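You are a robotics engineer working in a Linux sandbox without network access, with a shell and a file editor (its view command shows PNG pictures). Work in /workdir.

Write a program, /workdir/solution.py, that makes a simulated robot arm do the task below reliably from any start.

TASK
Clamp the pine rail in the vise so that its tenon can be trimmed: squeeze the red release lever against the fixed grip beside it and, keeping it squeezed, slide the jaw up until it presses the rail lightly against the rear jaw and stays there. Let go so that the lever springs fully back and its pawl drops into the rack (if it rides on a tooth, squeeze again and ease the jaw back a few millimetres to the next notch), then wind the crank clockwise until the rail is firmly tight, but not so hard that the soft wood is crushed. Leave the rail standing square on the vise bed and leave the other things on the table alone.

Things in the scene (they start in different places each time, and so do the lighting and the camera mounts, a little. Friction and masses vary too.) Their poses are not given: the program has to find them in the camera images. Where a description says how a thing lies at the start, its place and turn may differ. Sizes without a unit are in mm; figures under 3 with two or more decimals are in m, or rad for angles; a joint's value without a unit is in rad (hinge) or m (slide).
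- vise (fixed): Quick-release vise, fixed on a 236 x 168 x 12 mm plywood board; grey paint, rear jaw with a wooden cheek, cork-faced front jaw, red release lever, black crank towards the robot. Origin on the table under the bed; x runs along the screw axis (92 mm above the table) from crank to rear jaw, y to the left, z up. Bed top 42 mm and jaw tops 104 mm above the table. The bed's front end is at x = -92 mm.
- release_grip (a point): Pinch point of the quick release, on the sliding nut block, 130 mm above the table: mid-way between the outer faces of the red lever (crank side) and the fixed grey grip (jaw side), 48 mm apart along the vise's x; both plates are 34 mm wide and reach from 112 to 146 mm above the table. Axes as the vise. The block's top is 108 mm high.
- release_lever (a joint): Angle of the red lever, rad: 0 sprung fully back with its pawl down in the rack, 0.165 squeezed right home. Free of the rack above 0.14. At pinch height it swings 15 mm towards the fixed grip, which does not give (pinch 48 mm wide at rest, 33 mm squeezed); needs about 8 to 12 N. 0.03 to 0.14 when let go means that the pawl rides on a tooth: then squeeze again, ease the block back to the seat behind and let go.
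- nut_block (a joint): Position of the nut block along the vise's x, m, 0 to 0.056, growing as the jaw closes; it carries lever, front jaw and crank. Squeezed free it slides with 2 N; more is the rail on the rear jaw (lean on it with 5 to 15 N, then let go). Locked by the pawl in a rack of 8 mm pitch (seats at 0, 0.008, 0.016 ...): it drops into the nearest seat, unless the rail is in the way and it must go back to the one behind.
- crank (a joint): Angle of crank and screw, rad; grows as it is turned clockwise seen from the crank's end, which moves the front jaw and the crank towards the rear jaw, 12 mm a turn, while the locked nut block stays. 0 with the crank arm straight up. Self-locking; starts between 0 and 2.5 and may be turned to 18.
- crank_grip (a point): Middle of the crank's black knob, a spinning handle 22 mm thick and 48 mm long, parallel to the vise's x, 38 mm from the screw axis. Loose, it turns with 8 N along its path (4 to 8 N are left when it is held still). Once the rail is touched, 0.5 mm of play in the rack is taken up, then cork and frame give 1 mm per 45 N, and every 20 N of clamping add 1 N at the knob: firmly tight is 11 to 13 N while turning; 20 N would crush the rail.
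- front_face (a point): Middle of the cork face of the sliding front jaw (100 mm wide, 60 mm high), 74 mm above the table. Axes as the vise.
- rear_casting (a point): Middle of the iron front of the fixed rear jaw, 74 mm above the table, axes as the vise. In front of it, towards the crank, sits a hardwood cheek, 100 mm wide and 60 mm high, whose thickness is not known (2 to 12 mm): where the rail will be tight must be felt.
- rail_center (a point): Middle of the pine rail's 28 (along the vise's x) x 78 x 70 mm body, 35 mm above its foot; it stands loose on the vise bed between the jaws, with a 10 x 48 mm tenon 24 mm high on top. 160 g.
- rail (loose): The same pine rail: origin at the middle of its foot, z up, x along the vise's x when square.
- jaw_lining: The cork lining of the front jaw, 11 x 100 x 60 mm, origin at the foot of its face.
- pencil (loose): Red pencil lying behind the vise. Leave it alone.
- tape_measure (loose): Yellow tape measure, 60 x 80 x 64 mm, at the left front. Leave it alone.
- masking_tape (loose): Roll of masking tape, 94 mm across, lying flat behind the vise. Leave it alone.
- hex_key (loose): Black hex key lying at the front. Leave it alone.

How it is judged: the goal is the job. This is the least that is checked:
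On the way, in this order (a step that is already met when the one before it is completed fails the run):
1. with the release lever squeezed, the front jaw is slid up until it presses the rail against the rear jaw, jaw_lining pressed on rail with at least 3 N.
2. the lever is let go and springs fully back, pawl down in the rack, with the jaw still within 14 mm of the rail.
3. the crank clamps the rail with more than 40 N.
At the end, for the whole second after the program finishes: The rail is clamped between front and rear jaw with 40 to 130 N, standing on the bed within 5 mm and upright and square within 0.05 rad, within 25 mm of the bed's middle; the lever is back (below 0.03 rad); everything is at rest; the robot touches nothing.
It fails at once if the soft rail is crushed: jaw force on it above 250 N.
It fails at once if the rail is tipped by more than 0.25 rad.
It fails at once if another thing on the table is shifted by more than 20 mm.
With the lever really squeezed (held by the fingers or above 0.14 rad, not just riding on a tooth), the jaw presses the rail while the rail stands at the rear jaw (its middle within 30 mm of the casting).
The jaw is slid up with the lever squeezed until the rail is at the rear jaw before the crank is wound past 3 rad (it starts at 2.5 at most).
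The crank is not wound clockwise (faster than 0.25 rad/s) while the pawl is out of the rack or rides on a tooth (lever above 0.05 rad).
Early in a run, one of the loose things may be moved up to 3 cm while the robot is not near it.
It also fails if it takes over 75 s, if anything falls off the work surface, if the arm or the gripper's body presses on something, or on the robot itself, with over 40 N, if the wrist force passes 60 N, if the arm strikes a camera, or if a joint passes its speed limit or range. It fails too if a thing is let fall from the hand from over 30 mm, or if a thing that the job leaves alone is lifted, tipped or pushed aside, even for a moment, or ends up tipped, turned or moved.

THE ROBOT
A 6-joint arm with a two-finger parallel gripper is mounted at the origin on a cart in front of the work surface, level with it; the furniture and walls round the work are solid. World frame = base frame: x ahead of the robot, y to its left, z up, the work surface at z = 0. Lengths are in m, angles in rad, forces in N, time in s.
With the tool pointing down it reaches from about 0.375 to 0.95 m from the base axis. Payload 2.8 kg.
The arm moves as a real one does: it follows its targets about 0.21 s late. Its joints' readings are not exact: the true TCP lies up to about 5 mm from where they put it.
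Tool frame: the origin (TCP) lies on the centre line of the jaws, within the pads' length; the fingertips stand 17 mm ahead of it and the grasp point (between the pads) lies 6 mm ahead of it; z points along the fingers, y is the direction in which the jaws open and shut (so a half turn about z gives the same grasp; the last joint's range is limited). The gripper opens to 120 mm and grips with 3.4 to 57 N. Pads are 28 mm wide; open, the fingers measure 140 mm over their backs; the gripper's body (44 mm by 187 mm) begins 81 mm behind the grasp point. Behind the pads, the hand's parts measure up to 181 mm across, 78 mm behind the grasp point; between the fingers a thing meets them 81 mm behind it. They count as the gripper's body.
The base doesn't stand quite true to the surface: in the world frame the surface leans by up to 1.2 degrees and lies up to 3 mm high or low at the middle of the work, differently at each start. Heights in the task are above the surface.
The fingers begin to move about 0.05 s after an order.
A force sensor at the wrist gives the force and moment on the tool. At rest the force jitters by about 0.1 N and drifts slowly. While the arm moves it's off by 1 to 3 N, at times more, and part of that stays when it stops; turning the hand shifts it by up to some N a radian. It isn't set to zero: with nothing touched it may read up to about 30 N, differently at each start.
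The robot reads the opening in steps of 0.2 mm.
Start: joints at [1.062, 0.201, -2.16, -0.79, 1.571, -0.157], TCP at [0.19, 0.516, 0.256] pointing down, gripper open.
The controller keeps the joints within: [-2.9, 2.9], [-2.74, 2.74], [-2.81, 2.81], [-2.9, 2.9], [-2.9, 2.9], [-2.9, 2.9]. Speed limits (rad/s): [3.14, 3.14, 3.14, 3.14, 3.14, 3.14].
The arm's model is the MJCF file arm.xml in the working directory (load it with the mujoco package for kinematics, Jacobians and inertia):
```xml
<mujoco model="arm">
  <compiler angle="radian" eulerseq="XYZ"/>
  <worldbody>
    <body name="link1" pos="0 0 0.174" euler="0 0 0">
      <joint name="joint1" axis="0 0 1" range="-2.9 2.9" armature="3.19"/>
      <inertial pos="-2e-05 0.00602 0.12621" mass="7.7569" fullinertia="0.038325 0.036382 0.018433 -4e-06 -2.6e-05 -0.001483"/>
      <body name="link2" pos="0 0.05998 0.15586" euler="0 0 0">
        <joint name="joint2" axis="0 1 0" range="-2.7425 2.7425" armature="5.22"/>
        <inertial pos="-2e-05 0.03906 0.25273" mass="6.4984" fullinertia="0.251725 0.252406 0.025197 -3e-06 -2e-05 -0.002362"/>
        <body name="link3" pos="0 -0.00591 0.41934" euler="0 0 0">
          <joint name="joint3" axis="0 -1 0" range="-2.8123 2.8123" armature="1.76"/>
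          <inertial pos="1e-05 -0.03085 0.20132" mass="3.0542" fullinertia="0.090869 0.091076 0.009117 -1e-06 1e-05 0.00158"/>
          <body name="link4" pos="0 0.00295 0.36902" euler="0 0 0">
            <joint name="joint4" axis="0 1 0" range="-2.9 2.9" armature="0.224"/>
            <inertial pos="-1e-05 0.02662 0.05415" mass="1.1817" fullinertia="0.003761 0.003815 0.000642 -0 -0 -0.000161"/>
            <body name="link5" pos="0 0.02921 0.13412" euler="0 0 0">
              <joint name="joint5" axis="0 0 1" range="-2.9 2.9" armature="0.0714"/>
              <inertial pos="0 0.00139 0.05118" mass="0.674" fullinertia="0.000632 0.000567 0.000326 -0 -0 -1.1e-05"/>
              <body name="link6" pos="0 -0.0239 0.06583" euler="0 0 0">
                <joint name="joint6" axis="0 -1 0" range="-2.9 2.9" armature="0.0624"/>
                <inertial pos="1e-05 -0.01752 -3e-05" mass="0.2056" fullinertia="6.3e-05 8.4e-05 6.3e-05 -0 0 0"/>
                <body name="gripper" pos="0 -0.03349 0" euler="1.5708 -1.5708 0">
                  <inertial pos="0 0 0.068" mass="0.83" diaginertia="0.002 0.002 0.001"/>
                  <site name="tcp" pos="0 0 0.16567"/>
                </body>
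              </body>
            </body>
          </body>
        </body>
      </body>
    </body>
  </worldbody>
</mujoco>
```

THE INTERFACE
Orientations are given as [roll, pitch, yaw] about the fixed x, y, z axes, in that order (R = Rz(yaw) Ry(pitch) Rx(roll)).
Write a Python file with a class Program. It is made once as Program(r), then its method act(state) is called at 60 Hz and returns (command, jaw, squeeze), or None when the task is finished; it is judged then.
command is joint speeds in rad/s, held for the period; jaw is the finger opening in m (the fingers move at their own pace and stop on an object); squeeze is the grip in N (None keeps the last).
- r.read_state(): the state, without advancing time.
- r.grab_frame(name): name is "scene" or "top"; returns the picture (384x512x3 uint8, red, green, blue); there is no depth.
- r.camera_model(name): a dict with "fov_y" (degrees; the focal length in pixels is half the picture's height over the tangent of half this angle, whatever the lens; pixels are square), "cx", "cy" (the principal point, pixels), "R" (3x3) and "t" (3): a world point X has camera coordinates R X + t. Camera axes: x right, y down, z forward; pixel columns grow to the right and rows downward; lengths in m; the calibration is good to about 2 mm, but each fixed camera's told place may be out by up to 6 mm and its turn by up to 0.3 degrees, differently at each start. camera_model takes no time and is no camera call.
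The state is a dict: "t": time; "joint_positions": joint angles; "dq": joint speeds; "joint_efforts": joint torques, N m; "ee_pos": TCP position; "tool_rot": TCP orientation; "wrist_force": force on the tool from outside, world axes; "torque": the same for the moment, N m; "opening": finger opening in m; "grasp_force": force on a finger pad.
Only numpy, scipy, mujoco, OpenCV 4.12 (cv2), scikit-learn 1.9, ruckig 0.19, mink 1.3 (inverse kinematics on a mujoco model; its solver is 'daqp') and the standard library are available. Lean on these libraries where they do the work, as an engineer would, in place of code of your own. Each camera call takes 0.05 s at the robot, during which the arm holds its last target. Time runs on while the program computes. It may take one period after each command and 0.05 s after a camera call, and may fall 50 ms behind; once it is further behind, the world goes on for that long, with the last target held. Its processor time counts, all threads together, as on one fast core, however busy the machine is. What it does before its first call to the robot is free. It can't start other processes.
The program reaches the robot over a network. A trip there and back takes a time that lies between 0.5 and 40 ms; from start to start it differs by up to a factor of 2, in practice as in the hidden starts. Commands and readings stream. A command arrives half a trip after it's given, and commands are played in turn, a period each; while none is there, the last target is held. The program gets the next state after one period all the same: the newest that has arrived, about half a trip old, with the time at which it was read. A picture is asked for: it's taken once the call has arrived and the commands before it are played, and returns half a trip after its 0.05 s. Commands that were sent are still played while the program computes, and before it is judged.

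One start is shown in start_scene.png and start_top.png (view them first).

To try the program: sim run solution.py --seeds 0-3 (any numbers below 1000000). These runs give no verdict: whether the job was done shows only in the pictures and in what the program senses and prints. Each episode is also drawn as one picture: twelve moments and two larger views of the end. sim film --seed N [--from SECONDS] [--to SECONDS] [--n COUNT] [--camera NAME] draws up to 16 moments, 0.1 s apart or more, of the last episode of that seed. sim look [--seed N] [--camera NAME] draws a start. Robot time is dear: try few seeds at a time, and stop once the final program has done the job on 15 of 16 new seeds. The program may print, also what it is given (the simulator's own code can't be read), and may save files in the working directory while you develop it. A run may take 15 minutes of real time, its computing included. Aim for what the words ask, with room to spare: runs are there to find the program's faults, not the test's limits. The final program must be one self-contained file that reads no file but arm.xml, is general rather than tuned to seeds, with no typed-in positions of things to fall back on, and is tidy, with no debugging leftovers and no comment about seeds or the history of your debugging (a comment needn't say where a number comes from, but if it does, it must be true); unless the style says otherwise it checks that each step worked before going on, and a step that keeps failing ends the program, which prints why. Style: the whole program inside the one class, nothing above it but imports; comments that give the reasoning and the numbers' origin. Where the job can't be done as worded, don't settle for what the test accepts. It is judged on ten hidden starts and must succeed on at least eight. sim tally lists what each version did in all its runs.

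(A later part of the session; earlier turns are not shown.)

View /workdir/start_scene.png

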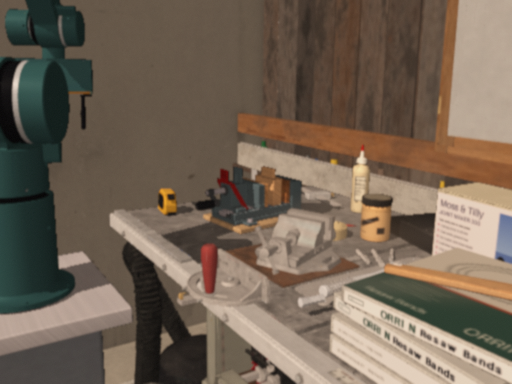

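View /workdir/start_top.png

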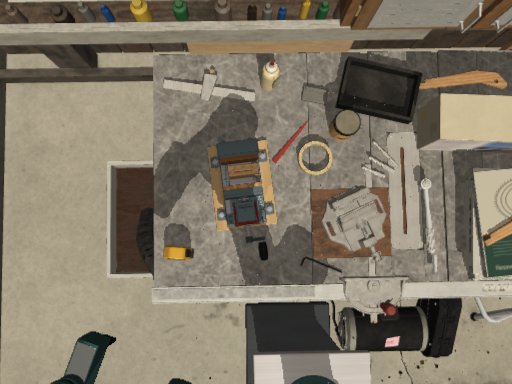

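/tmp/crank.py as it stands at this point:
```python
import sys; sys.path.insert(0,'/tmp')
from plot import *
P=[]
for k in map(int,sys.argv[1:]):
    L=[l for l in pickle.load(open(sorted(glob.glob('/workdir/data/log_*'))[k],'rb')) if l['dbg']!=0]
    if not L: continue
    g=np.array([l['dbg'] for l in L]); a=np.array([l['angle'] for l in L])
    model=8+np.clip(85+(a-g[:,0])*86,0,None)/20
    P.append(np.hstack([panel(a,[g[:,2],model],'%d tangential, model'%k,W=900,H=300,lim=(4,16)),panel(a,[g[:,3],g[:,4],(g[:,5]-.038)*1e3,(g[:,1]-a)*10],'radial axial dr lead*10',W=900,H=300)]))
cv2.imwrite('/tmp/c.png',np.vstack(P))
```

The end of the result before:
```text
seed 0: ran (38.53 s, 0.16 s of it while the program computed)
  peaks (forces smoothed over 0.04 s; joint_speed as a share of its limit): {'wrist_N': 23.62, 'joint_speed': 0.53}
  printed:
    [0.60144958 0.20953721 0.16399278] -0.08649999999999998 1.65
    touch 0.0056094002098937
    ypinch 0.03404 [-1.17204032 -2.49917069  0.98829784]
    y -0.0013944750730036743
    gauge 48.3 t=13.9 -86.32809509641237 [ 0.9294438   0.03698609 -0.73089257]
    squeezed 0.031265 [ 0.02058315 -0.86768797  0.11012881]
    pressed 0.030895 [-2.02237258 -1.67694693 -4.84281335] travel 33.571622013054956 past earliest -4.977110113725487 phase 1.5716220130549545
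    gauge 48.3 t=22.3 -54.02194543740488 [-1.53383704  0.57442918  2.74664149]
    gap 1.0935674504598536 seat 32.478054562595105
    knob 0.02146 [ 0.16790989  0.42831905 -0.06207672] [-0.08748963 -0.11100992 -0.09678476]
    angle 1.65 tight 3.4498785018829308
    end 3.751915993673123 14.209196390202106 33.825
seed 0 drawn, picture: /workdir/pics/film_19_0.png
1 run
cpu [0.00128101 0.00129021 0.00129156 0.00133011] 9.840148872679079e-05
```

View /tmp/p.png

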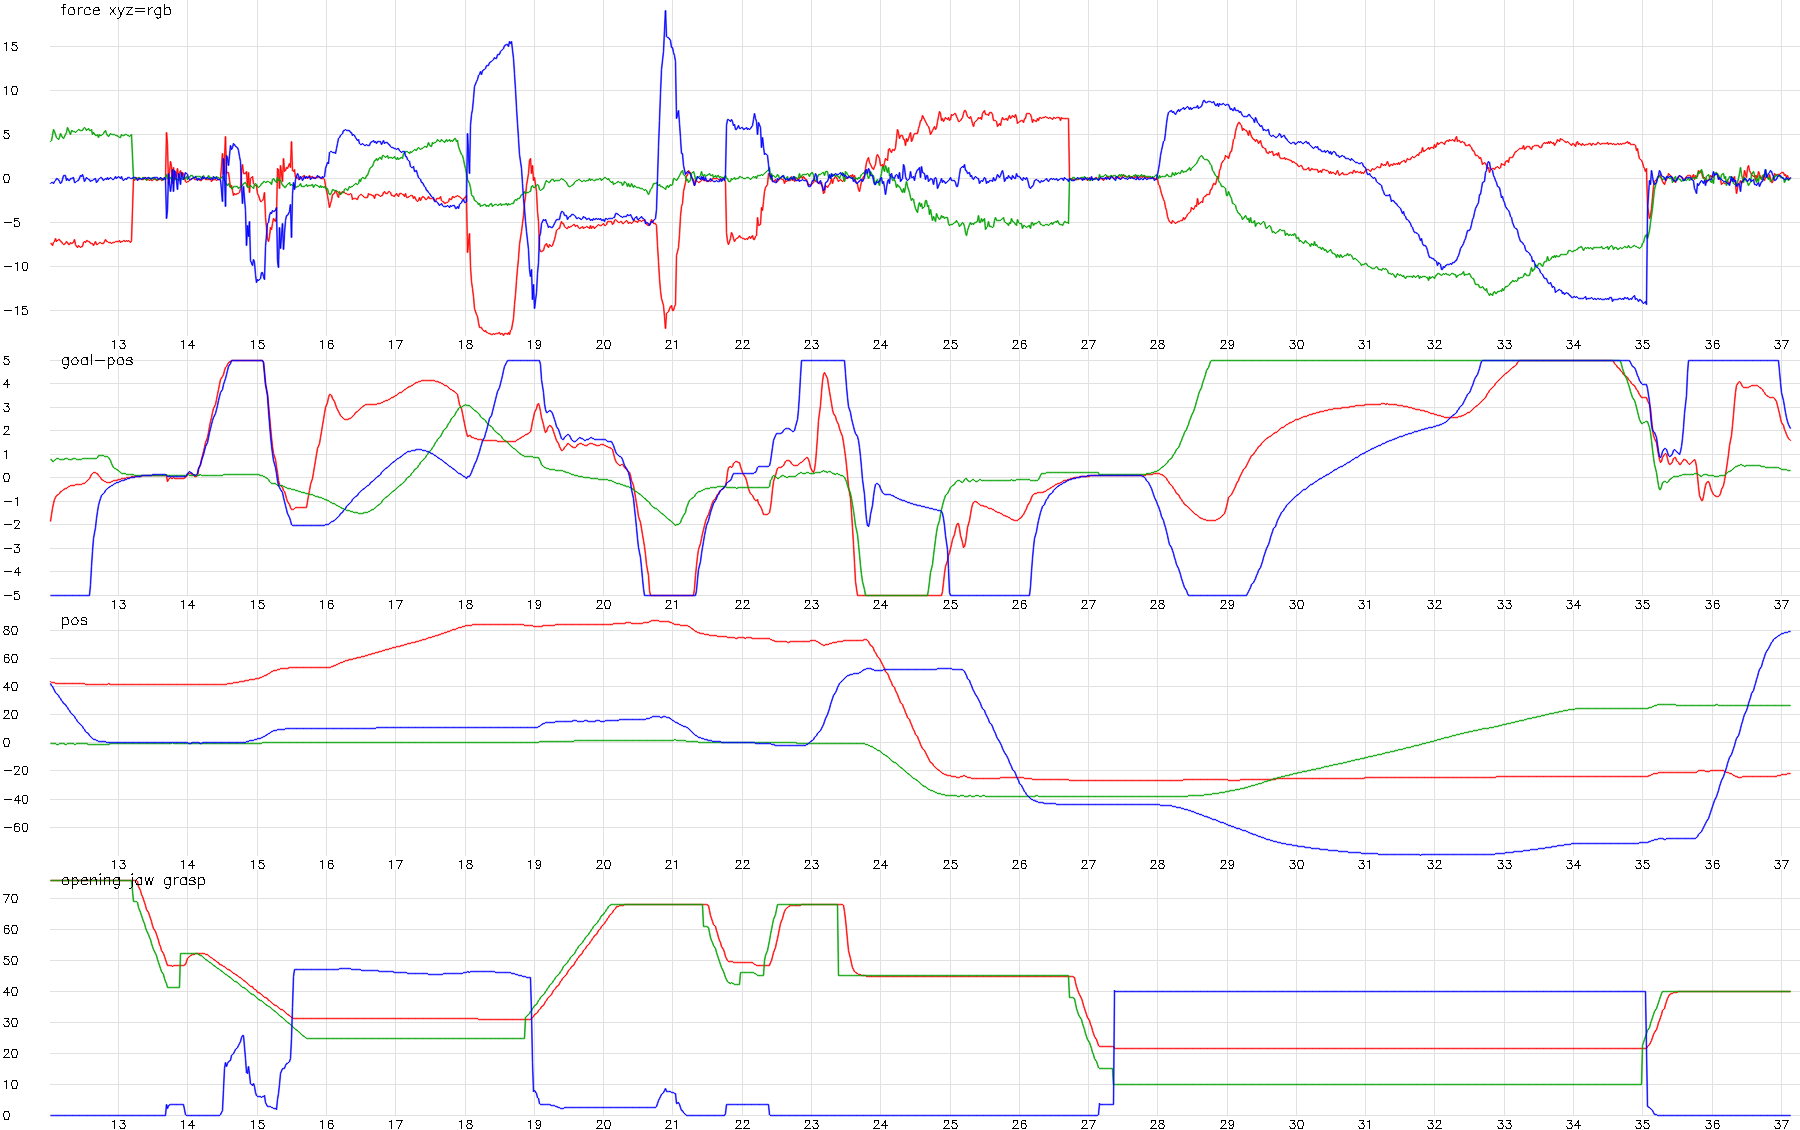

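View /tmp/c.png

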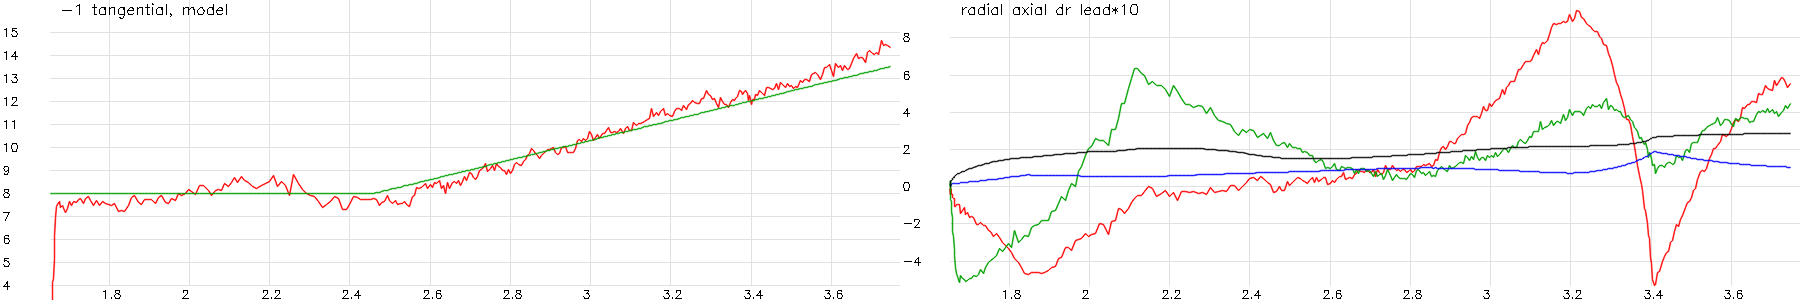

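```bash
cd /workdir; cat > solution.py <<'E'
import cv2
import mink
import mujoco
import numpy as np
import ruckig
from scipy import ndimage, optimize
from scipy.spatial.transform import Rotation, Slerp


class Program:
    """Clamps the rail: find the vise, slide the jaw up, seat the pawl, wind the crank.

    The cameras place the vise only to about a centimetre, so the fingers then feel its height,
    its centre line and the place of the nut block. All motion is planned in the vise frame:
    origin on the table under the middle of the board, x along the screw, y left, z up.
    The steps are generators that yield one joint-speed command per control period.
    """

    DT = 1 / 60
    X, Y, Z = np.eye(3)

    # The vise, from the task sheet.
    AXIS_Z = 0.092
    CRANK_RADIUS = 0.038
    LEAD = 0.012 / (2 * np.pi)     # jaw travel per radian of crank
    PITCH = 0.008                  # of the rack
    PLAY = 0.0005                  # of the pawl in its seat
    PLATE_TOP = 0.146              # lever and fixed grip
    PLATE_WIDTH = 0.034
    PINCH_REST = 0.048
    PINCH_HOME = 0.033
    JAW_STIFFNESS = 45e3           # N/m
    LOOSE_FORCE = 8.0              # at the knob
    CLAMP_PER_KNOB_FORCE = 20.0
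    CLAMP = 85.0                   # the middle of the permitted 40 to 130 N

    # The vise, measured in the camera pictures. The first two hold at crank angle 0.
    KNOB_BEHIND_PINCH = 0.1037
    CORK_AHEAD_OF_PINCH = 0.075
    GRIP_AHEAD_OF_PINCH = 0.021    # middle of the fixed grip's plate
    CASTING_X = 0.065

    # The hand. Joint give in rad/Nm was estimated from joint errors under contact loads.
    FINGERTIP = 0.017
    JOINT_GIVE = np.array([0.65, 0.4, 1.0, 2.0, 6.5, 5.0]) * 1e-3
    JAWS_ACROSS = Rotation.from_euler("xyz", [np.pi, 0, 0])
    JAWS_ALONG = Rotation.from_euler("xyz", [np.pi, 0, np.pi / 2])
    LEVER_Z = 0.139                # TCP height that puts the fingertips 14 mm above the block
    CLEAR_Z = 0.185                # TCP height that clears every part of the vise by 20 mm
    FORCE_LIMIT = 45.0             # give up well before the wrist's 60 N

    class Failed(Exception):
        """A step did not work; the message says why."""

    def __init__(self, r):
        self.r = r
        model = mujoco.MjModel.from_xml_path("arm.xml")
        self.arm = mink.Configuration(model)  # holds the commanded joint targets
        self.tcp_task = mink.FrameTask("tcp", "site", position_cost=1.0, orientation_cost=0.3)
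        self.limits = [mink.ConfigurationLimit(model),
                       mink.VelocityLimit(model, {f"joint{i}": 2.0 for i in range(1, 7)})]
        self.state = r.read_state()
        self.origin, self.axes = np.zeros(3), Rotation.identity()
        self.take_over_pose()
        self.jaw, self.squeeze = self.state["opening"], 10.0
        self.tare, self.guarded = np.zeros(3), False
        self.pinch_x = self.angle = 0.0       # nut block (its pinch point at rest) and crank
        self.script = self.job()

    def act(self, state):
        self.state = state
        speeds = next(self.script, None)
        return None if speeds is None else (speeds, self.jaw, self.squeeze)

    def job(self):
        try:
            tilt = self.look()
            yield from self.feel_height()
            yield from self.feel_centre_line()
            seat = yield from self.take_lever()
            touch = yield from self.slide_up()
            yield from self.seat_pawl(touch, seat)
            yield from self.take_knob(tilt)
            clamp = yield from self.wind(touch)
            yield from self.let_go_of_knob()
            print(f"Rail clamped with about {clamp:.0f} N.")
        except self.Failed as reason:
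            print(f"Stopped: {reason}.")
            yield from self.withdraw()

    def require(self, condition, reason):
        if not condition:
            raise self.Failed(reason)

    # ------------------------------------------------------------------ seeing

    @staticmethod
    def grid(xs, ys, zs):
        return np.stack(np.meshgrid(xs, ys, zs, indexing="ij"), -1).reshape(-1, 3)

    def picture(self, camera):
        """Log colour ratios ignore shadows; taking off their medians removes the light's tint."""
        rgb = self.r.grab_frame(camera).astype(np.float32)
        red, green, blue = np.moveaxis(np.log(rgb + 8), 2, 0)
        warm, reddish = (red + green) / 2 - blue, red - green
        return {"camera": self.r.camera_model(camera), "warm": warm - np.median(warm),
                "red": reddish - np.median(reddish), "light": np.log(rgb.max(2) + 15)}

    @staticmethod
    def sample(view, layer, points, pose=(0, 0, 0)):
        """A picture layer's values at 3D points given in the frame pose = (x, y, yaw)."""
        camera, image = view["camera"], view[layer]
        world = points @ Rotation.from_euler("z", pose[2]).as_matrix().T + [pose[0], pose[1], 0]
        p = world @ np.transpose(camera["R"]) + camera["t"]
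        focal = image.shape[0] / 2 / np.tan(np.radians(camera["fov_y"]) / 2)
        pixels = [camera["cy"] + focal * p[..., 1] / p[..., 2],
                  camera["cx"] + focal * p[..., 0] / p[..., 2]]
        return ndimage.map_coordinates(image, pixels, order=1, mode="nearest")

    def look(self):
        """Sets the vise frame, block and crank; returns the hand's tilt for cranking."""
        for attempt in range(3):
            try:
                top, side = self.picture("top"), self.picture("scene")
                pose = self.find_board(top)
                self.pinch_x, self.angle = self.find_crank(top, side, pose)
                break
            except self.Failed:
                if attempt == 2:
                    raise
        self.origin, self.axes = np.array([*pose[:2], 0]), Rotation.from_euler("z", pose[2])
        self.take_over_pose()
        return self.choose_tilt(top, pose)

    def find_board(self, top):
        """Pose of the 236 x 168 x 12 mm board: template search, then a fit to its outline."""
        cell, half = 0.004, 38
        xs, ys = np.arange(0.3, 1.0, cell), np.arange(-0.5, 0.6, cell)
        plan = self.sample(top, "warm", self.grid(xs, ys, [0.012])).reshape(len(xs), -1)
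        plan = np.clip(plan, -0.25, 0.25)
        x, y = np.mgrid[-half:half + 1, -half:half + 1] * cell
        matches = []
        for yaw in np.arange(-0.8, 0.81, 0.08):  # the crank faces the robot
            u, v = x * np.cos(yaw) + y * np.sin(yaw), abs(y * np.cos(yaw) - x * np.sin(yaw))
            # Warm plywood shows along both sides, with cold paint between at both ends.
            table, plywood, paint = (abs(u) > 0.118) | (v > 0.084), v > 0.054, (u < -0.03) | (u > 0.085)
            template = np.select([table, plywood, paint], [0, 1, -1]).astype(np.float32)
            _, score, _, (j, i) = cv2.minMaxLoc(cv2.matchTemplate(plan, template, cv2.TM_CCOEFF_NORMED))
            matches.append((score, xs[i + half], ys[j + half], yaw))
        score, *guess = max(matches)
        self.require(score > 0.35, "the vise is not in the top picture")

        edge = np.vstack([self.grid(np.linspace(-0.112, 0.112, 60), [-0.084, 0.084], [0.012]),
                          self.grid([-0.118, 0.118], np.r_[-0.08:-0.06:6j, 0.06:0.08:6j], [0.012])])
        normal = np.where(abs(edge) > [0.117, 0.083, 1], np.sign(edge), 0)
        offsets = np.multiply.outer([0.0015, 0.003, 0.005], normal)
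        probes = np.array([edge + offsets, edge - offsets])

        def cost(pose):
            outside, inside = np.clip(self.sample(top, "warm", probes, pose), 0, 0.3)
            return np.mean(outside - inside)

        simplex = guess + np.vstack([np.zeros(3), np.diag([cell, cell, 0.04])])
        return optimize.minimize(cost, guess, method="Nelder-Mead",
                                 options={"initial_simplex": simplex, "xatol": 1e-4}).x

    def knob_at(self, pinch_x, angle):
        return np.stack([pinch_x - self.KNOB_BEHIND_PINCH + self.LEAD * angle,
                         -self.CRANK_RADIUS * np.sin(angle),
                         self.AXIS_Z + self.CRANK_RADIUS * np.cos(angle)], -1)

    def find_crank(self, top, side, pose):
        """Block position and crank angle that put the knob on a black bar in both pictures.

        The lever only narrows the search, as it stands 14 mm forward if the pawl is on a tooth.
        """
        def mean(view, layer, centres, pattern):
            return self.sample(view, layer, centres[:, None] + pattern, pose).mean(1)

        places = self.grid(np.arange(-0.125, -0.05, 0.0005), [0], [0])
        width = np.linspace(-0.014, 0.014, 7)
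        redness = mean(top, "red", places, self.grid([-0.002, 0, 0.002], width, [0.125]))
        self.require(redness.max() > 0.3, "the red lever is not in the top picture")
        lever = places[redness.argmax()]

        # The two calibrations disagree by several mm: line the side view up on the red plate.
        shifts = self.grid(np.arange(-0.03, 0.03, 0.001), [0], np.arange(-0.025, 0.025, 0.001))
        side = dict(side, red=np.clip(side["red"], 0, 0.8))
        height = np.linspace(0.125, 0.143, 5)
        plate = self.grid([0], width, np.linspace(0.118, 0.143, 6))
        around = np.vstack([self.grid([0], width, [0.149, 0.152]),
                            self.grid([-0.005], [0.02], height), self.grid([0.005], [-0.02], height)])
        match = mean(side, "red", lever + shifts, plate) - mean(side, "red", lever + shifts, around)
        self.require(match.max() > 0.3, "the red lever is not in the side picture")

        pinch, angle, _ = self.grid(lever[0] + np.arange(0, 0.03, 0.001), np.arange(-0.15, 2.7, 0.03), [0]).T
        knobs, contrast = self.knob_at(pinch, angle), 0
        inside = self.grid(np.linspace(-0.02, 0.02, 5), [-0.007, 0, 0.007], [0])
        around = np.vstack([self.grid(np.linspace(-0.02, 0.01, 4), [-0.014, 0.014], [0]),
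                            self.grid([-0.028], [-0.005, 0, 0.005], [0])])
        for view, centres, plane in ((top, knobs, [0, 1, 2]), (side, knobs + shifts[match.argmax()], [0, 2, 1])):
            contrast += mean(view, "light", centres, around[:, plane]) - mean(view, "light", centres, inside[:, plane])
        self.require(contrast.max() > 0.6, "the crank's knob is not in the pictures")
        return pinch[contrast.argmax()], angle[contrast.argmax()]

    def choose_tilt(self, top, pose):
        """Leans the hand away from the tape measure if that stands near the crank's circle.

        Upright fingers sweep to 55 mm left of the screw at the tape's height; leaning 0.6 rad they
        stay within the knob's own sweep. The strip searched adds 20 mm for the tape's black end
        and 30 mm in case it is moved after the picture.
        """
        strip = self.grid(np.arange(-0.21, -0.125, 0.003), np.arange(0, 0.105, 0.003), [0.05])
        yellow = self.sample(top, "warm", strip, pose) > 0.55
        return 0.6 if yellow.sum() > 5 else 0.0

    # ------------------------------------------------------------------ moving

    def position(self):
        return self.axes.inv().apply(self.state["ee_pos"] - self.origin)

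    def force(self):
        return self.axes.inv().apply(self.state["wrist_force"]) - self.tare

    def take_over_pose(self):
        """Makes the measured pose the commanded one."""
        self.arm.update(self.state["joint_positions"])
        self.goal = self.position()
        self.attitude = self.axes.inv() * Rotation.from_euler("xyz", self.state["tool_rot"])

    def shift_frame(self, offset):
        """Corrects the vise frame by a felt offset without moving the arm."""
        self.origin = self.origin + self.axes.apply(offset)
        self.goal = self.goal - offset

    def step(self):
        """One control period towards self.goal and self.attitude."""
        self.require(not self.guarded or np.linalg.norm(self.force()) < self.FORCE_LIMIT,
                     "the hand met an unexpected force")
        rotation = mink.SO3.from_matrix((self.axes * self.attitude).as_matrix())
        place = self.origin + self.axes.apply(self.goal)
        self.tcp_task.set_target(mink.SE3.from_rotation_and_translation(rotation, place))
        speeds = mink.solve_ik(self.arm, [self.tcp_task], self.DT, "daqp", damping=1e-8, limits=self.limits)
        self.arm.integrate_inplace(speeds, self.DT)
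        yield speeds

    def ticks(self, seconds):
        return range(round(seconds / self.DT))

    def wait(self, seconds):
        for _ in self.ticks(seconds):
            yield from self.step()

    def settle_and_zero(self):
        """Lets the lagging arm arrive, then zeroes the force, whose offset changes with every turn."""
        yield from self.wait(0.5)
        readings = []
        for _ in self.ticks(0.15):
            yield from self.step()
            readings.append(self.force())
        self.require(not self.guarded or abs(np.mean(readings, 0)[2]) < 12, "the fingers have landed on something")
        self.tare, self.guarded = self.tare + np.mean(readings, 0), True

    def move(self, goal, attitude=None, speed=0.3):
        """A jerk-limited straight move; a radian of turn is paced like 0.18 m of travel."""
        start, goal = self.goal, np.array(goal, float)
        attitude = self.attitude if attitude is None else attitude
        turn = Slerp([0, 1], Rotation.concatenate([self.attitude, attitude]))
        length = max(np.linalg.norm(goal - start), 0.18 * (attitude * self.attitude.inv()).magnitude(), 1e-5)
        request, path = ruckig.InputParameter(1), ruckig.Trajectory(1)
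        request.current_position, request.target_position = [0.0], [length]
        request.max_velocity, request.max_acceleration, request.max_jerk = [speed], [0.8], [6.0]
        ruckig.Ruckig(1).calculate(request, path)
        for t in np.arange(self.DT, path.duration + self.DT, self.DT):
            share = np.clip(path.at_time(min(t, path.duration))[0][0] / length, 0, 1)
            self.goal, self.attitude = start + share * (goal - start), turn(share)
            yield from self.step()

    def give(self, directions):
        """This period's yield to the force within `directions` (a projection matrix).

        Scaling by the arm's own compliance gives stiff and soft directions the same loop gain,
        2 /s, which is well damped with the arm's 0.21 s lag.
        """
        jacobian = np.zeros((3, 6))
        mujoco.mj_jacSite(self.arm.model, self.arm.data, jacobian, None, self.arm.model.site("tcp").id)
        jacobian = directions @ self.axes.as_matrix().T @ jacobian
        return 2.0 * self.DT * (jacobian * self.JOINT_GIVE) @ jacobian.T @ self.force()

    def close_lightly(self):
        """Closes until a finger touches, with less force than it takes to move the lever."""
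        self.squeeze, touching = 3.4, 0
        for _ in self.ticks(2.0):
            self.jaw = max(self.state["opening"] - 0.007, 0.0)  # a short lead keeps the fingers slow
            yield from self.step()
            touching = touching + 1 if self.state["grasp_force"] > 2 else 0
            if touching * self.DT > 0.2:
                return
        raise self.Failed("the fingers closed on nothing")

    def open_to(self, width, speed):
        self.jaw = self.state["opening"]
        while self.jaw < width:
            self.jaw = min(width, self.jaw + speed * self.DT)
            yield from self.step()
        yield from self.wait(0.2)

    def withdraw(self):
        """Lets go and backs out along the fingers until they are above the vise."""
        self.guarded = False
        yield from self.open_to(min(self.state["opening"] + self.room_to_let_go(), 0.12), 0.06)
        back = -self.attitude.apply(self.Z)
        yield from self.move(self.goal + back * max(self.CLEAR_Z - self.goal[2], 0) / back[2], speed=0.12)
        yield from self.wait(0.4)

    def room_to_let_go(self):
        """The lever needs room to spring back; at the knob the fingers stay slim."""
        return 0.05 if abs(self.attitude.apply(self.Y)[0]) > 0.7 else 0.014

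    # ------------------------------------------------------------------ feeling for the vise

    def feel_height(self):
        """Touches the top of the fixed grip with shut fingers, searching 14 mm either way."""
        x, expected = self.pinch_x + self.GRIP_AHEAD_OF_PINCH, self.PLATE_TOP + self.FINGERTIP
        self.jaw = 0.0
        yield from self.move([x, 0, 0.22], self.JAWS_ACROSS)
        yield from self.move([x, 0, self.CLEAR_Z])
        yield from self.wait(0.7)
        self.take_over_pose()  # the first reading was taken while the arm sagged below its target
        yield from self.move([x, 0, expected + 0.014], self.JAWS_ACROSS)
        yield from self.settle_and_zero()
        while self.force()[2] < 2.5:
            self.require(self.position()[2] > expected - 0.014, "the fixed grip is not where it was seen")
            self.goal = self.goal - 0.007 * self.DT * self.Z
            yield from self.step()
        self.shift_frame((self.position()[2] - expected) * self.Z)
        yield from self.move([x, 0, expected + 0.01])
        yield from self.wait(0.2)

    def feel_centre_line(self):
        """Closes on the fixed grip's edges; the force tells which finger has touched."""
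        x = self.goal[0]
        yield from self.open_to(0.07, 0.3)
        yield from self.wait(0.1)
        yield from self.move([x, 0, self.PLATE_TOP])
        yield from self.settle_and_zero()
        yield from self.close_lightly()
        slack = self.state["opening"] - self.PLATE_WIDTH
        self.require(slack > -0.003, "the fingers missed the edges of the fixed grip")
        self.shift_frame((self.position()[1] + np.sign(self.force()[1]) * slack / 2) * self.Y)
        yield from self.open_to(0.076, 0.15)
        yield from self.move([x, 0, self.CLEAR_Z])

    # ------------------------------------------------------------------ the quick release

    def block_x(self):
        """The block's position, told by the finger that lies on the fixed grip."""
        return self.position()[0] + (self.state["opening"] - self.PINCH_REST) / 2

    def gauge_lever(self):
        """Centres a light pinch on lever and grip; returns its width and the block's position."""
        yield from self.close_lightly()
        side = np.sign(self.force()[0])
        narrowest = self.state["opening"], self.block_x()
        for _ in self.ticks(3.0):
            if side * self.force()[0] < 2.0:  # both fingers touch
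                self.require(0.028 < narrowest[0] < 0.052, "the fingers are not on lever and grip")
                return narrowest
            self.goal = self.goal + side * 0.008 * self.DT * self.X
            self.jaw = self.state["opening"] - 0.003
            yield from self.step()
            if self.state["opening"] <= narrowest[0]:
                narrowest = self.state["opening"], self.block_x()
        raise self.Failed("the pinch on the lever would not centre")

    def lever_is_back(self, width):
        """The permitted 0.03 rad are 2.7 mm of pinch width; 1.5 mm are accepted."""
        return width > self.PINCH_REST - 0.0015

    def slide(self, speed, yielding=True):
        """One period along the screw; the slide's own guides settle y and z."""
        self.goal = self.goal + speed * self.DT * self.X + yielding * self.give(np.diag([0, 1, 1]))
        yield from self.step()

    def squeeze_lever(self, width):
        """Squeezes the lever home from the gauged width.

        The lever pivots low and ahead of its plate, so the plate rises by about 0.6 of its swing.
        Pad friction would jam it in a still hand; the hand therefore rises with it, and leads a
        little so that the far finger meets the fixed grip last.
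        """
        for _ in range(3):
            swing = max(width - self.PINCH_HOME, 0)
            start = self.goal
            end_x = self.pinch_x + (self.PINCH_REST - self.PINCH_HOME) / 2 + 0.2 * swing
            end = np.array([end_x, start[1], start[2] + 0.6 * swing])
            self.jaw = width + 0.004
            yield from self.wait(0.25)
            self.squeeze = 45.0
            for share in np.linspace(0, 1, len(self.ticks(1.2))):
                self.goal = start + min(1, 1.3 * share) * (end - start)  # early, as the arm lags
                self.jaw = (1 - share) * (width + 0.004) + share * self.PINCH_HOME
                yield from self.step()
            for _ in self.ticks(0.4):
                self.jaw -= 0.02 * self.DT
                yield from self.slide(0)
            if self.state["opening"] < self.PINCH_HOME + 0.001:
                return
            width = yield from self.release_lever()
        raise self.Failed("the lever would not squeeze home")

    def release_lever(self):
        """Lets the lever spring back freely, then gauges it; returns the pinch width."""
        block = self.block_x()
        yield from self.open_to(0.082, 0.04)
        yield from self.move([block, 0, self.LEVER_Z], speed=0.04)
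        yield from self.wait(0.3)
        width, self.pinch_x = yield from self.gauge_lever()
        return width

    def take_lever(self):
        """Feels where the block is and squeezes the lever; returns the position of one rack seat."""
        yield from self.move([self.pinch_x, 0, self.CLEAR_Z], self.JAWS_ALONG)
        yield from self.move([self.pinch_x, 0, self.LEVER_Z], speed=0.06)
        yield from self.settle_and_zero()
        width, block = yield from self.gauge_lever()
        self.shift_frame((block - self.pinch_x) * self.X)
        # A pawl that starts on a tooth is about half-way between two seats.
        seat = self.pinch_x if self.lever_is_back(width) else self.pinch_x + self.PITCH / 2
        yield from self.squeeze_lever(width)
        return seat

    def slide_up(self):
        """Leans the jaw on the rail; returns the block position at which the rail is just tight."""
        # The rail is 28 mm thick and the cheek 2 to 12 mm, which brackets the contact.
        earliest = self.CASTING_X - 0.012 - 0.028 - self.CORK_AHEAD_OF_PINCH - self.LEAD * self.angle
        leaning = 0
        for _ in self.ticks(16.0):
            push = -self.force()[0]
            self.require(self.block_x() < earliest + 0.02, "the jaw did not meet the rail")
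            # Sliding takes 2 N. The arm's lag adds up to 9 N at 3 mm/s, hence the slowing down
            # that ends the push within the 5 to 15 N asked for.
            if push > 7.5:
                yield from self.slide(0, yielding=False)
            elif push > 4.0:
                yield from self.slide(0.0008, yielding=False)
            else:
                yield from self.slide(0.015 if self.block_x() < earliest - 0.007 else 0.003)
            leaning = leaning + 1 if push > 7.0 else 0
            if leaning * self.DT > 0.7:
                self.require(self.block_x() > earliest - 0.008, "the jaw stuck short of the rear jaw")
                return self.block_x() - (push - 2.0) / self.JAW_STIFFNESS
        raise self.Failed("the jaw would not stay pressed on the rail")

    def seat_pawl(self, touch, seat):
        """Lets go; while the pawl rides on a tooth, eases the block back to the seat behind."""
        width = yield from self.release_lever()
        behind = touch - (touch - seat) % self.PITCH
        if touch - behind < 0.002:  # too near for a tooth: `seat` is off, so go by half a pitch
            behind = touch - self.PITCH / 2
        for attempt in range(3):
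            if self.lever_is_back(width):
                break
            yield from self.squeeze_lever(width)
            for _ in self.ticks(4.0):
                error = behind - 0.002 * attempt - self.block_x()
                if error > 0:
                    break
                yield from self.slide(np.clip(2 * error, -0.006, -0.002))
            yield from self.wait(0.3)
            width = yield from self.release_lever()
        self.require(self.lever_is_back(width), "the pawl keeps riding on a tooth")
        self.require(touch - self.pinch_x < 0.012, "the pawl seated too far from the rail")
        yield from self.open_to(0.068, 0.1)
        yield from self.move([self.pinch_x, 0, self.CLEAR_Z])

    # ------------------------------------------------------------------ the crank

    def hold_offset(self):
        """From the knob's middle to the TCP: a short, inboard hold keeps the fingers' sweep small."""
        return 0.004 * self.X - 0.008 * self.attitude.apply(self.Z)

    def take_knob(self, tilt):
        attitude = Rotation.from_euler("x", tilt) * self.JAWS_ACROSS
        back = -attitude.apply(self.Z)
        knob = self.knob_at(self.pinch_x, self.angle)
        self.jaw = 0.045
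        yield from self.move(knob + back * (self.CLEAR_Z + 0.01 - knob[2]) / back[2], attitude)
        yield from self.move(knob + self.hold_offset(), speed=0.1)
        yield from self.settle_and_zero()
        yield from self.close_lightly()
        self.jaw, self.squeeze = 0.01, 40.0
        yield from self.wait(0.4)
        self.require(self.holds_knob(), "the fingers missed the knob")

    def holds_knob(self):
        return abs(self.state["opening"] - 0.022) < 0.003

    def wind(self, touch):
        """Carries the spinning knob round its circle until the rail is tight; returns the clamp force.

        The force along the path decides. The jaw's travel past the felt contact gives a second
        estimate that does not suffer from the force sensor's drift; it may move the result by 15 N.
        """
        start, lead, speed, offset = self.angle, self.angle, 0.0, np.zeros(3)
        contact = start + (max(touch - self.pinch_x, 0) + self.PLAY) / self.LEAD
        efforts, loose = [], []
        for _ in self.ticks(25.0):
            _, y, z = self.position() - self.hold_offset()
            self.angle += (np.arctan2(-y, z - self.AXIS_Z) - self.angle + np.pi) % (2 * np.pi) - np.pi
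            tangent = np.array([0, -np.cos(self.angle), -np.sin(self.angle)])
            efforts.append(-self.force() @ tangent)
            if start + 0.08 < self.angle < contact - 0.2:
                loose.append(efforts[-1])
            idle = np.median(loose) if len(loose) > 30 else self.LOOSE_FORCE
            felt = (np.mean(efforts[-15:]) - idle) * self.CLAMP_PER_KNOB_FORCE
            wound = (self.angle - contact) * self.LEAD * self.JAW_STIFFNESS
            clamp = felt + np.clip(wound - felt, -30, 30) / 2
            self.dbg = (contact+85/86, lead, efforts[-1], self.force() @ np.cross(tangent, self.X), self.force()[0], np.hypot(y, z - self.AXIS_Z), felt, wound, idle)
            if clamp > self.CLAMP - 6:  # the arm runs on for about 0.07 rad, which is 6 N
                self.require(wound > 0, "the crank went stiff before the jaw reached the rail")
                return clamp + 6
            self.require(self.holds_knob(), "the knob slipped out of the fingers")
            self.require(wound < 200, "the rail does not get tight")
            speed += np.clip((0.6 if self.angle < contact - 0.2 else 0.35) - speed, -self.DT, self.DT)
            lead += speed * self.DT
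            offset += self.give(np.eye(3) - np.outer(tangent, tangent))
            self.goal = self.knob_at(self.pinch_x, lead) + self.hold_offset() + offset
            yield from self.step()
        raise self.Failed("the crank does not turn")

    def let_go_of_knob(self):
        """Unloads the arm first, so that it does not spring when the fingers open."""
        for _ in self.ticks(1.5):
            self.goal = self.goal + self.give(np.eye(3))
            yield from self.step()
        yield from self.withdraw()
        self.require(self.position()[2] > self.CLEAR_Z - 0.01, "the hand did not come clear of the crank")
E
cat > logmix.py <<'E'

import pickle as _pk, time as _tm
_Base = Program
class Program(_Base):
    def __init__(s, r):
        s.log=[]; s.dbg=0; s.fn=str(_tm.time_ns())
        super().__init__(r)
    def job(s):
        p0=s.state['ee_pos'].copy(); pics={'top0':s.r.grab_frame('top'),'cam':s.r.camera_model('top'),'scam':s.r.camera_model('scene'),'scene0':s.r.grab_frame('scene')}
        yield from super().job()
        print('t=%.1f log'%s.state['t'],s.fn[-13:-6])
        s.guarded=False
        yield from s.move(s.goal+[0,0,.08],s.JAWS_ACROSS)
        yield from s.move(s.axes.inv().apply(p0-s.origin),speed=.5); yield from s.wait(.3)
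        pics.update(top1=s.r.grab_frame('top'),scene1=s.r.grab_frame('scene'),pose=s.pose)
        _pk.dump(pics,open('data/pic_%s.pkl'%s.fn,'wb'))
    def choose_tilt(s,top,pose):
        s.pose=pose; t=super().choose_tilt(top,pose); print('pose',pose.round(3),'pinch %.4f angle %.2f tilt %.1f'%(s.pinch_x,s.angle,t)); return t
    def shift_frame(s,o): print('shift',(o*1e3).round(1)); super().shift_frame(o)
    def gauge_lever(s):
        w,x=yield from super().gauge_lever(); print('gauge w %.1f x %.1f t %.1f'%(w*1e3,x*1e3,s.state['t'])); return w,x
    def slide_up(s):
        n=len(s.log); x=yield from super().slide_up()
        e=s.CASTING_X-.04-s.CORK_AHEAD_OF_PINCH-s.LEAD*s.angle
        print('touch %.1f past earliest %.1f phase %.1f lean %.1f peak %.1f open %.1f'%(x*1e3,(x-e)*1e3,(x-s.pinch_x)%.008*1e3,-s.force()[0],max(-l['f'][0] for l in s.log[n:]),s.state['opening']*1e3)); return x
    def wind(s,touch):
        print('knob err',((s.position()-s.hold_offset()-s.knob_at(s.pinch_x,s.angle))*1e3).round(1),s.force().round(1))
        try: c=yield from super().wind(touch)
        finally: print('end angle %.2f felt %.0f wound %.0f idle %.1f'%(s.angle,*s.dbg[-3:])); s.dbg=0
        return c
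    def withdraw(s):
        _,y,z=s.position()-s.hold_offset(); print('run-on %.2f'%((np.arctan2(-y,z-s.AXIS_Z)-s.angle+np.pi)%(2*np.pi)-np.pi),s.force().round(1))
        yield from super().withdraw()
    def act(s, st):
        t0=_tm.process_time()
        out=super().act(st)
        g=s.script; names=[]
        while g is not None and hasattr(g,'gi_code'):
            names.append(g.gi_code.co_name); g=g.gi_yieldfrom
        s.log.append(dict(st,pos=s.position(),f=s.force(),tare=s.tare.copy(),goal=np.array(s.goal),jaw=s.jaw,sq=s.squeeze,qc=s.arm.q.copy(),tag='/'.join(names),cpu=_tm.process_time()-t0,angle=s.angle,origin=s.origin.copy(),yaw=s.axes.as_rotvec()[2],dbg=s.dbg))
        if out is None: _pk.dump(s.log,open('data/log_%s.pkl'%s.fn,'wb'))
        return out
E
cat solution.py logmix.py > dev.py; sim run dev.py --seeds 2-5;python /tmp/plot.py -1 12 99; python /tmp/crank.py -4 -3 -2 -1
```

View /tmp/p.png

View /tmp/c.png

```text
seed 2: ran (43.83 s, 0.14 s of it while the program computed)
  peaks (forces smoothed over 0.04 s; joint_speed as a share of its limit): {'wrist_N': 35.47, 'joint_speed': 0.53}
  printed:
    pose [0.59  0.31  0.185] pinch -0.0940 angle 2.01 tilt 0.6
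    shift [0.  0.  3.5]
    shift [-0. -2. -0.]
    gauge w 48.3 x -96.0 t 14.4
    shift [-2. -0. -0.]
    touch -52.4 past earliest 1.4 phase 1.6 lean 9.2 peak 9.4 open 32.0
    gauge w 48.3 x -54.1 t 24.7
    knob err [-0.2 -0.6 -0.5] [ 0.3 -4.5 -2.7]
    end angle 4.01 felt 83 wound 75 idle 7.8
    run-on 0.13 [  5.3   6.1 -10. ]
    Rail clamped with about 85 N.
    t=39.6 log 0379077
seed 3: ran (44.49 s, 0.17 s of it while the program computed)
  peaks (forces smoothed over 0.04 s; joint_speed as a share of its limit): {'wrist_N': 20.26, 'joint_speed': 0.53}
  printed:
    pose [0.611 0.2   0.054] pinch -0.0875 angle 0.24 tilt 0.0
    shift [-0. -0. -1.]
    shift [0. 5. 0.]
    gauge w 48.5 x -84.4 t 15.6
    shift [3.1 0.  0. ]
    touch -46.1 past earliest 4.4 phase 1.4 lean 9.2 peak 9.3 open 31.6
    gauge w 48.5 x -46.9 t 27.1
    knob err [-0.3  1.1 -0. ] [-0.3  3.2 -0.3]
    end angle 1.97 felt 71 wound 87 idle 7.7
    run-on 0.08 [-4.6 -1.7  9.9]
    Rail clamped with about 85 N.
    t=40.2 log 0378890
seed 4: ran (43.64 s, 0.15 s of it while the program computed)
  peaks (forces smoothed over 0.04 s; joint_speed as a share of its limit): {'wrist_N': 34.75, 'joint_speed': 0.53}
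  printed:
    pose [0.582 0.212 0.282] pinch -0.0895 angle 2.16 tilt 0.0
    shift [0.  0.  6.4]
    shift [-0.  -3.7 -0. ]
    gauge w 48.3 x -75.7 t 15.5
    shift [13.8  0.   0. ]
    touch -55.5 past earliest -1.4 phase 2.0 lean 8.8 peak 9.0 open 32.2
    gauge w 48.1 x -57.0 t 25.3
    knob err [-0.4 -1.4 -0.1] [ 0.  -3.2 -0.2]
    end angle 4.07 felt 86 wound 73 idle 8.0
    run-on 0.10 [  6.5   2.8 -14.1]
    Rail clamped with about 86 N.
    t=39.5 log 0378967
seed 5: ran (42.66 s, 0.15 s of it while the program computed)
  peaks (forces smoothed over 0.04 s; joint_speed as a share of its limit): {'wrist_N': 26.08, 'joint_speed': 0.53}
  printed:
    pose [0.599 0.146 0.147] pinch -0.0860 angle 2.16 tilt 0.0
    shift [0.  0.  1.2]
    shift [-0.  -3.2 -0. ]
    gauge w 48.1 x -81.3 t 15.7
    shift [4.7 0.  0. ]
    touch -53.6 past earliest 0.6 phase 0.4 lean 19.1 peak 19.0 open 31.6
    gauge w 48.3 x -53.4 t 25.2
    knob err [-0.2  0.4 -0.1] [0.1 1.  0.3]
    end angle 3.30 felt 83 wound 75 idle 8.0
    run-on 0.02 [ 5.8 -3.2 -6.8]
    Rail clamped with about 85 N.
    t=38.4 log 0379045
seed 2 drawn, picture: /workdir/pics/film_23_2.png
seed 3 drawn, picture: /workdir/pics/film_23_3.png
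seed 4 drawn, picture: /workdir/pics/film_23_4.png
seed 5 drawn, picture: /workdir/pics/film_23_5.png
4 run
cpu [0.00127951 0.00129873 0.0014164  0.0033559 ] 0.00013024674368825287
```

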